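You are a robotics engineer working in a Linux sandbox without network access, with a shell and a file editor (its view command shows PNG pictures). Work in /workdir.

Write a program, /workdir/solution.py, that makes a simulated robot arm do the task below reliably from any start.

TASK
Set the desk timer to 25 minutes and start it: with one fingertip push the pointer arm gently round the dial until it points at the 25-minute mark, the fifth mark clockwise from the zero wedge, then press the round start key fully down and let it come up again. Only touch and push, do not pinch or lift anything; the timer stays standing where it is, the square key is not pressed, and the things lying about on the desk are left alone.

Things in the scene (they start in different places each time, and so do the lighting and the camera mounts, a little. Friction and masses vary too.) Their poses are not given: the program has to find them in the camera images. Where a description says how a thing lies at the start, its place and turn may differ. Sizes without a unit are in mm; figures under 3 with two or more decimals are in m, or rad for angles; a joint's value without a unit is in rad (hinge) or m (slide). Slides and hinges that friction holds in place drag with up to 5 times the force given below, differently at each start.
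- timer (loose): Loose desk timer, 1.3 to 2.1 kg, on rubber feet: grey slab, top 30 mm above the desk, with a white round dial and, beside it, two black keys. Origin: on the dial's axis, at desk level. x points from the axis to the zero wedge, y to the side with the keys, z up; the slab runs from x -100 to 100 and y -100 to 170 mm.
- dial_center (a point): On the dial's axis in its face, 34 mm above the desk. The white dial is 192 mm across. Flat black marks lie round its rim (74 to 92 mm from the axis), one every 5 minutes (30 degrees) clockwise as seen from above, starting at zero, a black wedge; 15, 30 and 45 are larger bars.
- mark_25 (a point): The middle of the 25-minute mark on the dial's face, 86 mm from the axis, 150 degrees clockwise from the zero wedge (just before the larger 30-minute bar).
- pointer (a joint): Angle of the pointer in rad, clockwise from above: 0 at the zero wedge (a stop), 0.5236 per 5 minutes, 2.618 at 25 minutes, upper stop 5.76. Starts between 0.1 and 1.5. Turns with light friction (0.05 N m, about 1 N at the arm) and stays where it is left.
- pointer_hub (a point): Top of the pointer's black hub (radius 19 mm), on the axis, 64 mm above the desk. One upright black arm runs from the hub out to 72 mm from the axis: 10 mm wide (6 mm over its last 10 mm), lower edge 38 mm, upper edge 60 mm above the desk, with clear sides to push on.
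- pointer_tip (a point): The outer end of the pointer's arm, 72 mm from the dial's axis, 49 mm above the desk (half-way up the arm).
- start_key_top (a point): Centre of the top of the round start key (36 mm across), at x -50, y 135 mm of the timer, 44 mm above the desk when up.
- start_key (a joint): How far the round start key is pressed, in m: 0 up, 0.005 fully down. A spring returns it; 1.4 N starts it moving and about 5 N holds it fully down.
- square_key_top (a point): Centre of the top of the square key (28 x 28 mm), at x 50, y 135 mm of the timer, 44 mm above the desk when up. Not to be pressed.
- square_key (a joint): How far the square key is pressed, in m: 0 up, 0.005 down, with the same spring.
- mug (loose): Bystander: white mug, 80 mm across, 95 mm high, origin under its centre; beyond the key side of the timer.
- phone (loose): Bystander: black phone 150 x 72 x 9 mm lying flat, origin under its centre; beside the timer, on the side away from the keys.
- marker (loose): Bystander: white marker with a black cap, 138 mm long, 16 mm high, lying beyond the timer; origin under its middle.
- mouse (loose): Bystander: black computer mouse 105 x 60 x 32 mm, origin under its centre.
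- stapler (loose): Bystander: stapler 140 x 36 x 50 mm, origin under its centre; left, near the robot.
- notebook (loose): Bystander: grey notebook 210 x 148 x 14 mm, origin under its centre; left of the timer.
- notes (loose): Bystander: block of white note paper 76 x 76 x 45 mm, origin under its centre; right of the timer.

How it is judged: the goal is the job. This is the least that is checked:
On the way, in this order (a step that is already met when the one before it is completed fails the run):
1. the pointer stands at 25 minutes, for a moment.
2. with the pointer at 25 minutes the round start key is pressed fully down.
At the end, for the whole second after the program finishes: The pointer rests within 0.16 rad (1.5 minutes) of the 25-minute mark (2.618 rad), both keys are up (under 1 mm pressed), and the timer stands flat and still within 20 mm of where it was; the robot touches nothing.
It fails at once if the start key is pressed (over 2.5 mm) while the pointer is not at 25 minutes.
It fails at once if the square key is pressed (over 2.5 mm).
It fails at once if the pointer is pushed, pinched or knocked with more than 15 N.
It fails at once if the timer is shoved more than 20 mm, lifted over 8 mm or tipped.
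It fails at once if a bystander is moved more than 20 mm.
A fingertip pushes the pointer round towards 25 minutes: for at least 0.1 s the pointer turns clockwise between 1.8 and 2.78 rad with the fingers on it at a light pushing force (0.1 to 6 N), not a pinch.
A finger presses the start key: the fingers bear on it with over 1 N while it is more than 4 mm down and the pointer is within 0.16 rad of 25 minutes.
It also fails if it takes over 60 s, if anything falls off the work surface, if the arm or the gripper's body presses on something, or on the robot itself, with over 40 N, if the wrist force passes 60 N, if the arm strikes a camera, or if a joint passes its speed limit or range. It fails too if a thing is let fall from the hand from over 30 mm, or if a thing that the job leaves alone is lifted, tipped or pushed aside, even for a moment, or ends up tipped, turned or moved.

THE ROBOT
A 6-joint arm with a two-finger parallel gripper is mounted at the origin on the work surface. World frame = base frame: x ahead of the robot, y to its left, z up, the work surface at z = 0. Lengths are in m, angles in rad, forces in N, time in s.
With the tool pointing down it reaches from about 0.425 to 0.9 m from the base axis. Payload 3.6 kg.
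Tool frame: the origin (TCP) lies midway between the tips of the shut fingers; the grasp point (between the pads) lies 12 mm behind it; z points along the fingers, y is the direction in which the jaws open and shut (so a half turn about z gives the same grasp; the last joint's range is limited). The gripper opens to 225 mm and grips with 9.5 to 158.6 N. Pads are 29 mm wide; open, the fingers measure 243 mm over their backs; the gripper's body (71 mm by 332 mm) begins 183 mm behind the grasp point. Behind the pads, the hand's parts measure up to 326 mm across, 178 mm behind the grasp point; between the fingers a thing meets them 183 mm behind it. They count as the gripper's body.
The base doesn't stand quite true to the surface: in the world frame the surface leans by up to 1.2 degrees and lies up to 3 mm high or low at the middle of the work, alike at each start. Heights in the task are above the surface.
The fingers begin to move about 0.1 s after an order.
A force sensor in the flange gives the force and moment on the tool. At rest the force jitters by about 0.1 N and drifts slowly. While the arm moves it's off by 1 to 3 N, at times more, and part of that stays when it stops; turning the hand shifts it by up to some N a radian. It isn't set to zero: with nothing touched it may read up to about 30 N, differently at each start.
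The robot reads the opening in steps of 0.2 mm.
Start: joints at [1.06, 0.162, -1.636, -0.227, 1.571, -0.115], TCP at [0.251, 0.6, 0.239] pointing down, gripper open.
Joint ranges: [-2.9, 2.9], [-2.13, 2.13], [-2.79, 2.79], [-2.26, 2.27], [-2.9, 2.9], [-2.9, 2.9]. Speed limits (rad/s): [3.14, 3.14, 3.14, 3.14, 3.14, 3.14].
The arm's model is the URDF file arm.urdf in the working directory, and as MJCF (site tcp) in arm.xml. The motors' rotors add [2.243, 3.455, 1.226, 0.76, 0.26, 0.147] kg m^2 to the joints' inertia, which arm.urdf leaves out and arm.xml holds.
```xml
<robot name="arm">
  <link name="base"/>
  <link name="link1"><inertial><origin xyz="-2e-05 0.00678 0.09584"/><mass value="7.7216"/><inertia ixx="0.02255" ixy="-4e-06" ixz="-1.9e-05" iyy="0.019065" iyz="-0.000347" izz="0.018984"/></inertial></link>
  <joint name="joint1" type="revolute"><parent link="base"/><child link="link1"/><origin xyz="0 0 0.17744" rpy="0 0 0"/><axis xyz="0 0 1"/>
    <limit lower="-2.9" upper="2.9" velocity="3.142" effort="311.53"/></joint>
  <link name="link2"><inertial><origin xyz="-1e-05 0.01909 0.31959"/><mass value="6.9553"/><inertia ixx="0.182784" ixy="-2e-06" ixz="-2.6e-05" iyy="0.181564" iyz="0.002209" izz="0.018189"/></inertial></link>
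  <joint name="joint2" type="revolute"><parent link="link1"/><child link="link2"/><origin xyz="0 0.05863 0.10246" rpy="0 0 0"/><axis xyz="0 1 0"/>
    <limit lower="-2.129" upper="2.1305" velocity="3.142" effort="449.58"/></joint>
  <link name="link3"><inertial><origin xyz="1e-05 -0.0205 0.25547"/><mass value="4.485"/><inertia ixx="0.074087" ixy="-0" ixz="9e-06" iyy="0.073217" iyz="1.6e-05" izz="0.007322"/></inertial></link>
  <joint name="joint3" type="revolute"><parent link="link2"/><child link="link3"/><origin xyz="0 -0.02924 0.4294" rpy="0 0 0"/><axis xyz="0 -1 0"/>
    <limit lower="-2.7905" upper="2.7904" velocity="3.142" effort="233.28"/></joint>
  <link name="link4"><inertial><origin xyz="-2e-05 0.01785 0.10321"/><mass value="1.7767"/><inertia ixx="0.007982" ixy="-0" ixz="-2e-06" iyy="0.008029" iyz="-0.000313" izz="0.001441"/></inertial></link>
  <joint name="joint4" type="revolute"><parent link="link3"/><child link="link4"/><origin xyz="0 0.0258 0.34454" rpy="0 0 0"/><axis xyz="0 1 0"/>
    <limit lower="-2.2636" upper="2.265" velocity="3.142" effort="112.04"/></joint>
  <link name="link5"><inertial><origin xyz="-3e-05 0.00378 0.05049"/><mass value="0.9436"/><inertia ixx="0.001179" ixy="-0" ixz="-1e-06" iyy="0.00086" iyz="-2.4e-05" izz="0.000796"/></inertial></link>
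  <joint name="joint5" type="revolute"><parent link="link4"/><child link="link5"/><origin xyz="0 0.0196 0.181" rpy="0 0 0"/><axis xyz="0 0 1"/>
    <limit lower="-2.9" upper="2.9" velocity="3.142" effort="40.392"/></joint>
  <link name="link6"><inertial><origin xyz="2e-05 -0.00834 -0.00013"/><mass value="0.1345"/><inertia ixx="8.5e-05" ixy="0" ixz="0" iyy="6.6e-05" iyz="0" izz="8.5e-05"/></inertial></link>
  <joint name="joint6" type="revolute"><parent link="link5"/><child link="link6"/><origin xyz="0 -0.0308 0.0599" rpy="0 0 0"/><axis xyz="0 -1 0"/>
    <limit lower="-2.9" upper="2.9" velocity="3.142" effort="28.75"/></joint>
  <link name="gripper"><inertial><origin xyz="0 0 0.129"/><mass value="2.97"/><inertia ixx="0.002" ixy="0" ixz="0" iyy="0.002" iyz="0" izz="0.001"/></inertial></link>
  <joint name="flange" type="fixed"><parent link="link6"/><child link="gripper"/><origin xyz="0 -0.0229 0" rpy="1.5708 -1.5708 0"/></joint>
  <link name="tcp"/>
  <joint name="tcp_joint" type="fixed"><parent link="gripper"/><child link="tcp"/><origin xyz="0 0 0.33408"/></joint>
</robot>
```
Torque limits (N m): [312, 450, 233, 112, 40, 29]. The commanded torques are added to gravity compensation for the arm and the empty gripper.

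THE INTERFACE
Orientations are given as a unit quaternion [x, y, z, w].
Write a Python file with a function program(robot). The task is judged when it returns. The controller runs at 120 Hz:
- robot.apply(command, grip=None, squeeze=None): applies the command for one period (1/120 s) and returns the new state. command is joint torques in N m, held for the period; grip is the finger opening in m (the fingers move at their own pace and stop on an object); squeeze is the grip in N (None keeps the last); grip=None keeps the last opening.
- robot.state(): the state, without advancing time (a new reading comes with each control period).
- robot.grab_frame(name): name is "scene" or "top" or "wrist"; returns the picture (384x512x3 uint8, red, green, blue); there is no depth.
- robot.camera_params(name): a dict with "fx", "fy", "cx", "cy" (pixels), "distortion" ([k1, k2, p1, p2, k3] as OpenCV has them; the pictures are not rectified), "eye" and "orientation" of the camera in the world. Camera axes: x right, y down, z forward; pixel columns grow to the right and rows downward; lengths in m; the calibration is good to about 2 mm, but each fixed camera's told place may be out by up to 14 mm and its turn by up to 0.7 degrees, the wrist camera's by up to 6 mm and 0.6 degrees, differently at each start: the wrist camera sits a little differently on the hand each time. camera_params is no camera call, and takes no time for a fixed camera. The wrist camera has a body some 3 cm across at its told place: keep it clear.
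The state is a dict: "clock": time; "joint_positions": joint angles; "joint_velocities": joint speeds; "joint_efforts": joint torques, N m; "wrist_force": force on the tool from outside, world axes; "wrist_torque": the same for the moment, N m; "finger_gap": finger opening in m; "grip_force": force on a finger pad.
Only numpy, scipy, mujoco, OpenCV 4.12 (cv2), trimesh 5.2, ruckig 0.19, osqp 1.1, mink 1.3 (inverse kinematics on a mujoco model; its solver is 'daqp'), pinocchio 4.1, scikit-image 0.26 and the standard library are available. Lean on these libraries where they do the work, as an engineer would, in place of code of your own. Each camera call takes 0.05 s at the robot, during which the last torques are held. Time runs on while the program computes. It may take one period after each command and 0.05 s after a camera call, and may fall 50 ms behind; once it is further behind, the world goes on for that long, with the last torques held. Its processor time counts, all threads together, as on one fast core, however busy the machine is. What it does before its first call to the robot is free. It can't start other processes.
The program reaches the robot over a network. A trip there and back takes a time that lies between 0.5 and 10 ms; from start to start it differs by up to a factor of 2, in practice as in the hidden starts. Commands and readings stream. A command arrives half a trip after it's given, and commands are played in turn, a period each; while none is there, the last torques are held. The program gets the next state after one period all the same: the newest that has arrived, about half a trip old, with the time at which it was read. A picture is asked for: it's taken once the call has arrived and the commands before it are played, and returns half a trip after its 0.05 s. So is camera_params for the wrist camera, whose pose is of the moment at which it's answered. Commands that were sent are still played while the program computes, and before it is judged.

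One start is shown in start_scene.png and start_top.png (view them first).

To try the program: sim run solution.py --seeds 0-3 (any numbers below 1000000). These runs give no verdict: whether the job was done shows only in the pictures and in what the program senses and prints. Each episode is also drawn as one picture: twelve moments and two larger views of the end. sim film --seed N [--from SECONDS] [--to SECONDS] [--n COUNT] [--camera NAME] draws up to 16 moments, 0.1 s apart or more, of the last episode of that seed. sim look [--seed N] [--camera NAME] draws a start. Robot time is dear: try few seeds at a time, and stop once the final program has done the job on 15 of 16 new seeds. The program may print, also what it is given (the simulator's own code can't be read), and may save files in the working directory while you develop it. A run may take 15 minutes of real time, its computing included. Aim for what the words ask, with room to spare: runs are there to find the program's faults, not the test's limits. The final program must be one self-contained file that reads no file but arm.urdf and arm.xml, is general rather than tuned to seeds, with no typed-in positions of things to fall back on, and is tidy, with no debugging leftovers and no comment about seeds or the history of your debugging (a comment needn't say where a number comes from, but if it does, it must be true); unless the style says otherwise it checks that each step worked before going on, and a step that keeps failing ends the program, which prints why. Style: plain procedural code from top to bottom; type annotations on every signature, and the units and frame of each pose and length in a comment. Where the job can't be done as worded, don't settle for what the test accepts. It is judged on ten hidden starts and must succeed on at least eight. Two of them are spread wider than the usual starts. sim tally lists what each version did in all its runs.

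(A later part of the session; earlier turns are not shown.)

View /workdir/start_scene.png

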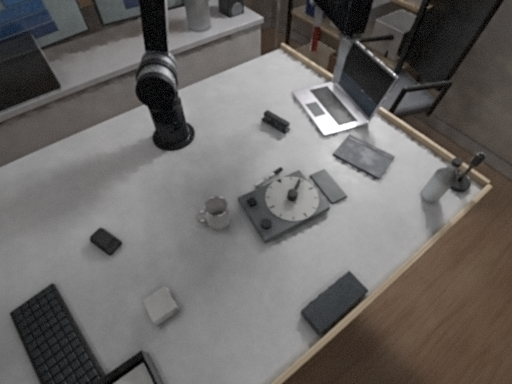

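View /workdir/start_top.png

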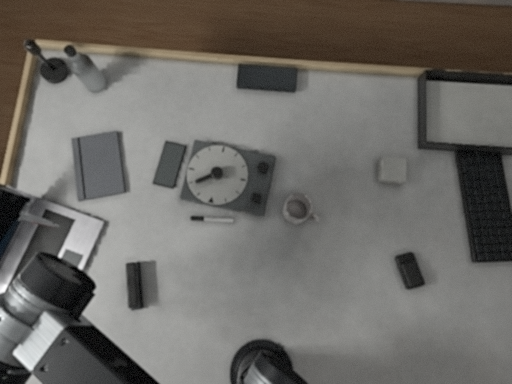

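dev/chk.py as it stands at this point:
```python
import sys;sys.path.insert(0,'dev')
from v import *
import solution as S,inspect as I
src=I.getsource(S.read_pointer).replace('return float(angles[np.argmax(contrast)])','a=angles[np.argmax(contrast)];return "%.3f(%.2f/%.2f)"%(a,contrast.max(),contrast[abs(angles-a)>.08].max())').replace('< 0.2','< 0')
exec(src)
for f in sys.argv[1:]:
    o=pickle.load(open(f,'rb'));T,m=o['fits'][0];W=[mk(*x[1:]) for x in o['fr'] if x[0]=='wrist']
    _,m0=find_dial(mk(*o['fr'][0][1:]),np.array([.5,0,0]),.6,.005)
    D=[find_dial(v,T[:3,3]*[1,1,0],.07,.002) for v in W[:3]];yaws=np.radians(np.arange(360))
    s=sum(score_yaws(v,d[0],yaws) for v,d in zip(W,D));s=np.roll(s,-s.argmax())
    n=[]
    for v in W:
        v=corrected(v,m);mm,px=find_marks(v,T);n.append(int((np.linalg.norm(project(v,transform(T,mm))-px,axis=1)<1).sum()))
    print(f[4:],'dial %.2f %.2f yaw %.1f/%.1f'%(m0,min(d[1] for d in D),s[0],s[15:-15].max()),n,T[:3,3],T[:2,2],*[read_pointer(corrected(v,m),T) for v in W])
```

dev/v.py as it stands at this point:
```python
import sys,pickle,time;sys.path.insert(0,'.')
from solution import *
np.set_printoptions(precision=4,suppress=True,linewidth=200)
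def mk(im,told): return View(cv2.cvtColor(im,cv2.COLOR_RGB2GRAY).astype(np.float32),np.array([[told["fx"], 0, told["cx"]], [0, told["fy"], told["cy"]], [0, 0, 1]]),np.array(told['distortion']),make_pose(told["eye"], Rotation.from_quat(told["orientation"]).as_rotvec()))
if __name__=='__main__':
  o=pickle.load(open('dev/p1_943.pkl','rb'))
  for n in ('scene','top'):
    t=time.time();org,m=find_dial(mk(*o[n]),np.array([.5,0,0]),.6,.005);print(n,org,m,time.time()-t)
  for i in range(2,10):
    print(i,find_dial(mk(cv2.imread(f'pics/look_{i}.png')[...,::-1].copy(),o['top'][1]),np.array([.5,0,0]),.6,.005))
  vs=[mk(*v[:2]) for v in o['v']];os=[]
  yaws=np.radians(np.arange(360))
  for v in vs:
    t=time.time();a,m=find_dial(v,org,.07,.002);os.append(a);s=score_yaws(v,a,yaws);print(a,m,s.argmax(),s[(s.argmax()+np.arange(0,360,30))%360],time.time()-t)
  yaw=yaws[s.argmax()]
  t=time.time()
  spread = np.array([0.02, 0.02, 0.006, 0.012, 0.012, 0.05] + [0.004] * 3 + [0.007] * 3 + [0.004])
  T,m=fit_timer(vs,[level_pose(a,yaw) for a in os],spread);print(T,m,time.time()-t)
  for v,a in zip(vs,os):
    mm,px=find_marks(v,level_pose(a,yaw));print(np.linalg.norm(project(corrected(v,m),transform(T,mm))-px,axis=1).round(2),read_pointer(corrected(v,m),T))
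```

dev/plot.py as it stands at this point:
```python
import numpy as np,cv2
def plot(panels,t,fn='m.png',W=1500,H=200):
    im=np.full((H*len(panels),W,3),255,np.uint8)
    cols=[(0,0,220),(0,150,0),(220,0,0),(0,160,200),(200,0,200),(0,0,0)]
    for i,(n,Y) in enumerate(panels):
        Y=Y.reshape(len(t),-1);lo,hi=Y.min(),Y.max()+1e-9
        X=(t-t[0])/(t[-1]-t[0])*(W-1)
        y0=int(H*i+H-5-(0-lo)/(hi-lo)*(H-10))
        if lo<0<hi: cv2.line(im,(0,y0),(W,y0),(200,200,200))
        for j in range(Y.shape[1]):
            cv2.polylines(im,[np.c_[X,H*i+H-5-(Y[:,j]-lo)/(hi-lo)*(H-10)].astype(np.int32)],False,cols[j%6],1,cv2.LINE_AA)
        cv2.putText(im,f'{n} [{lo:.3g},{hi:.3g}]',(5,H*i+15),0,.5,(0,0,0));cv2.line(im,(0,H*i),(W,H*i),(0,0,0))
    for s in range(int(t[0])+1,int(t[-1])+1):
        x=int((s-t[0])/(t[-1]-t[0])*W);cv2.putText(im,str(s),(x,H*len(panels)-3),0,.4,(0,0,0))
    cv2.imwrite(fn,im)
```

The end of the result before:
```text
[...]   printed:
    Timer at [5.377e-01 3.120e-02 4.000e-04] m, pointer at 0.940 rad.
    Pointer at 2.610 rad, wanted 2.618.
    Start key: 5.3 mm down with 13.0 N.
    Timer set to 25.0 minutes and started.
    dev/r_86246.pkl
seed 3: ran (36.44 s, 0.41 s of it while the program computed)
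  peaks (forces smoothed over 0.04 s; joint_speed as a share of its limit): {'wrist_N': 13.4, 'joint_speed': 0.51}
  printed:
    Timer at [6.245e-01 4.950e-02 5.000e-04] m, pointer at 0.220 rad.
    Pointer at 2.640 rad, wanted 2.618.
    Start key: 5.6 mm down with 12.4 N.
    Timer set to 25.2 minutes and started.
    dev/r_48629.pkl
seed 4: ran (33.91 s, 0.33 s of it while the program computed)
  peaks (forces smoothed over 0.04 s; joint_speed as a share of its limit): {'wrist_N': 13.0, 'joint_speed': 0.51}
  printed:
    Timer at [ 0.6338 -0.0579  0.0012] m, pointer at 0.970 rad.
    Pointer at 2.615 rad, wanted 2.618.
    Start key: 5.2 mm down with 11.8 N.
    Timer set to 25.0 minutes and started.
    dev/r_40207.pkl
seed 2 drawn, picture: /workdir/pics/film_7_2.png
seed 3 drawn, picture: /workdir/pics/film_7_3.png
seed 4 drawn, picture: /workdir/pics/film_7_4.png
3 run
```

```bash
cd /workdir; python3 dev/chk.py dev/r_*.pkl; cat > dev/jump.py <<'E'
import sys;sys.path.insert(0,'dev')
from v import *
for f in sys.argv[1:]:
    o=pickle.load(open(f,'rb'));L=o['log'];out=[]
    for a,b,tr,x in o['ev']:
        z0,z1=[tool_pose(tr[k])[2,3] for k in (0,-1)]
        if z1<.053 and (z0<.1) and len(tr)>110:
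            F=L[a+6:b-6,19:22];G=[L[a:a+6,19:22].mean(0)]*36
            for r in F:G.append(.7*G[-1]+.3*r)
            G=np.array(G);J=np.linalg.norm(G[36:]-G[:-36],axis=1)
            out.append('%s %.1f'%('key' if z1<.04 else 'down' if z0>.07 else 'sweep',J[:None if x else -8].max()))
    print(f,out)
E
python3 dev/jump.py dev/r_*.pkl; python3 -c "
import cv2,numpy as np
cv2.imwrite('m.png',np.vstack([cv2.resize(cv2.imread(f'pics/film_{n}.png')[675:],None,fx=.8,fy=.8) for n in ('4_5','7_2','7_3','7_4')]))"
```

View /workdir/m.png

```text
r_3689.pkl dial 0.64 0.62 yaw 6.0/3.2 [11, 10, 11, 11, 11] [ 0.3631  0.3386 -0.0025] [-0.0007  0.0103] 0.475(0.66/0.21) 0.470(0.72/0.39) 0.500(0.91/0.18) 2.630(1.42/0.25) 2.630(1.45/0.24)
r_40207.pkl dial 0.76 0.71 yaw 5.2/3.2 [11, 11, 11, 11, 11] [ 0.6338 -0.0579  0.0012] [-0.0021  0.009 ] 0.995(0.51/0.24) 0.965(0.92/0.09) 0.970(0.85/0.23) 2.610(0.94/0.14) 2.610(0.92/0.11)
r_47677.pkl dial 0.66 0.59 yaw 5.4/2.6 [11, 11, 11, 11, 11, 11] [ 0.4879  0.2025 -0.0011] [-0.0018  0.0106] 0.185(0.84/0.35) 0.180(0.76/0.27) 0.185(1.08/0.23) 2.810(1.22/0.09) 2.595(1.28/0.12) 2.595(1.27/0.11)
r_48629.pkl dial 0.69 0.67 yaw 6.1/2.6 [11, 11, 11, 11, 11] [0.6245 0.0495 0.0005] [-0.0031  0.0114] 0.220(0.94/0.30) 0.210(0.93/0.25) 0.225(0.98/0.20) 2.640(1.17/0.07) 2.640(1.19/0.08)
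r_75192.pkl dial 0.70 0.65 yaw 5.7/3.1 [11, 11, 10, 11, 11, 11] [0.566  0.0139 0.0012] [-0.0017  0.0095] 0.525(0.71/0.17) 0.545(0.80/0.19) 0.540(0.98/0.35) 2.630(0.71/0.07) 2.630(0.71/0.08) 2.630(0.71/0.07)
r_86246.pkl dial 0.75 0.68 yaw 5.8/3.3 [11, 11, 11, 11, 11] [0.5377 0.0312 0.0004] [-0.0029  0.0101] 0.940(0.83/0.15) 0.910(0.97/0.19) 0.940(0.93/0.13) 2.610(1.06/0.11) 2.610(1.04/0.15)
dev/r_3689.pkl ['down 1.2', 'sweep 3.6', 'key 3.2', 'sweep 12.8']
dev/r_40207.pkl ['down 1.4', 'sweep 7.8', 'key 2.9']
dev/r_47677.pkl ['down 1.7', 'sweep 7.4', 'down 1.5', 'sweep 5.0', 'key 2.7', 'sweep 13.9']
dev/r_48629.pkl ['down 1.3', 'sweep 4.1', 'key 3.0']
dev/r_75192.pkl ['down 1.9', 'sweep 7.1']
dev/r_86246.pkl ['down 1.5', 'sweep 7.5', 'key 2.4']
```

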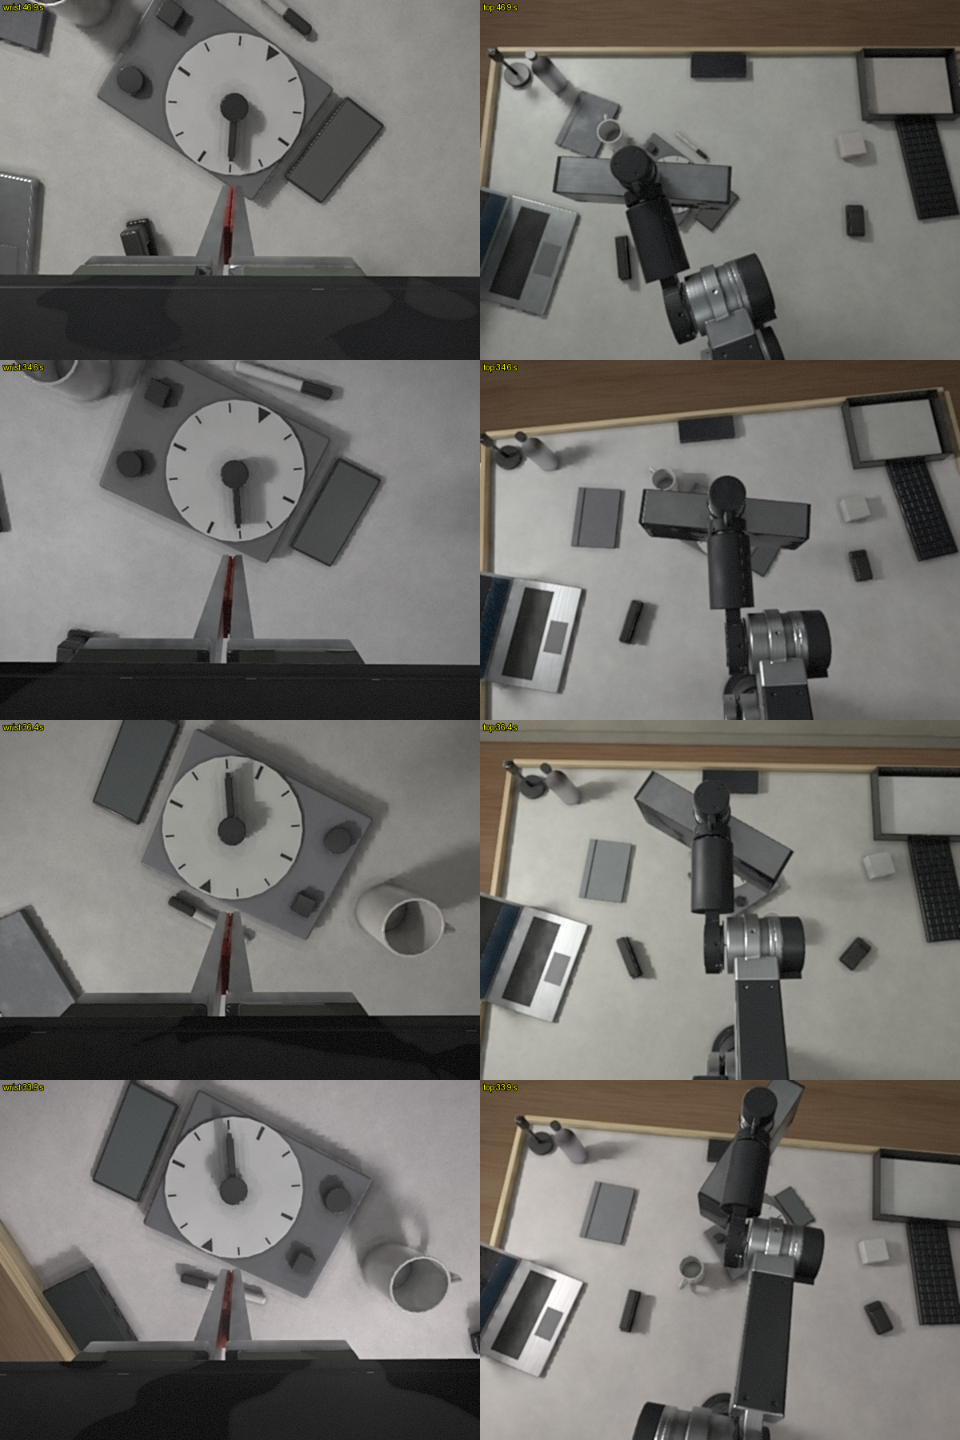

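```bash
cd /workdir; cat > dev/sw.py <<'E'
import sys;sys.path.insert(0,'dev')
from v import *
from plot import plot
pan=[]
for f in sys.argv[1:]:
    o=pickle.load(open(f,'rb'));L=o['log'];a,b,tr,x=o['ev'][6]
    L=L[a-10:a+850];P=[tool_pose(q) for q in L[:,1:7]]
    F=np.array([p[:3,:3].T@r for p,r in zip(P,L[:,19:22])]);F-=F[:10].mean(0)
    e=np.array([p[:3,:3].T@(p[:3,3]-tool_pose(tr[np.clip(k-15,0,len(tr)-1)])[:3,3]) for k,p in enumerate(P)]);e[b-a:]=0
    pan+=[(f+' F tool',F),('e mm',e*1000)]
plot(pan,np.arange(860)/120,H=150)
E
python3 dev/sw.py dev/r_40207.pkl dev/r_47677.pkl dev/r_86246.pkl dev/r_48629.pkl
```

View /workdir/m.png

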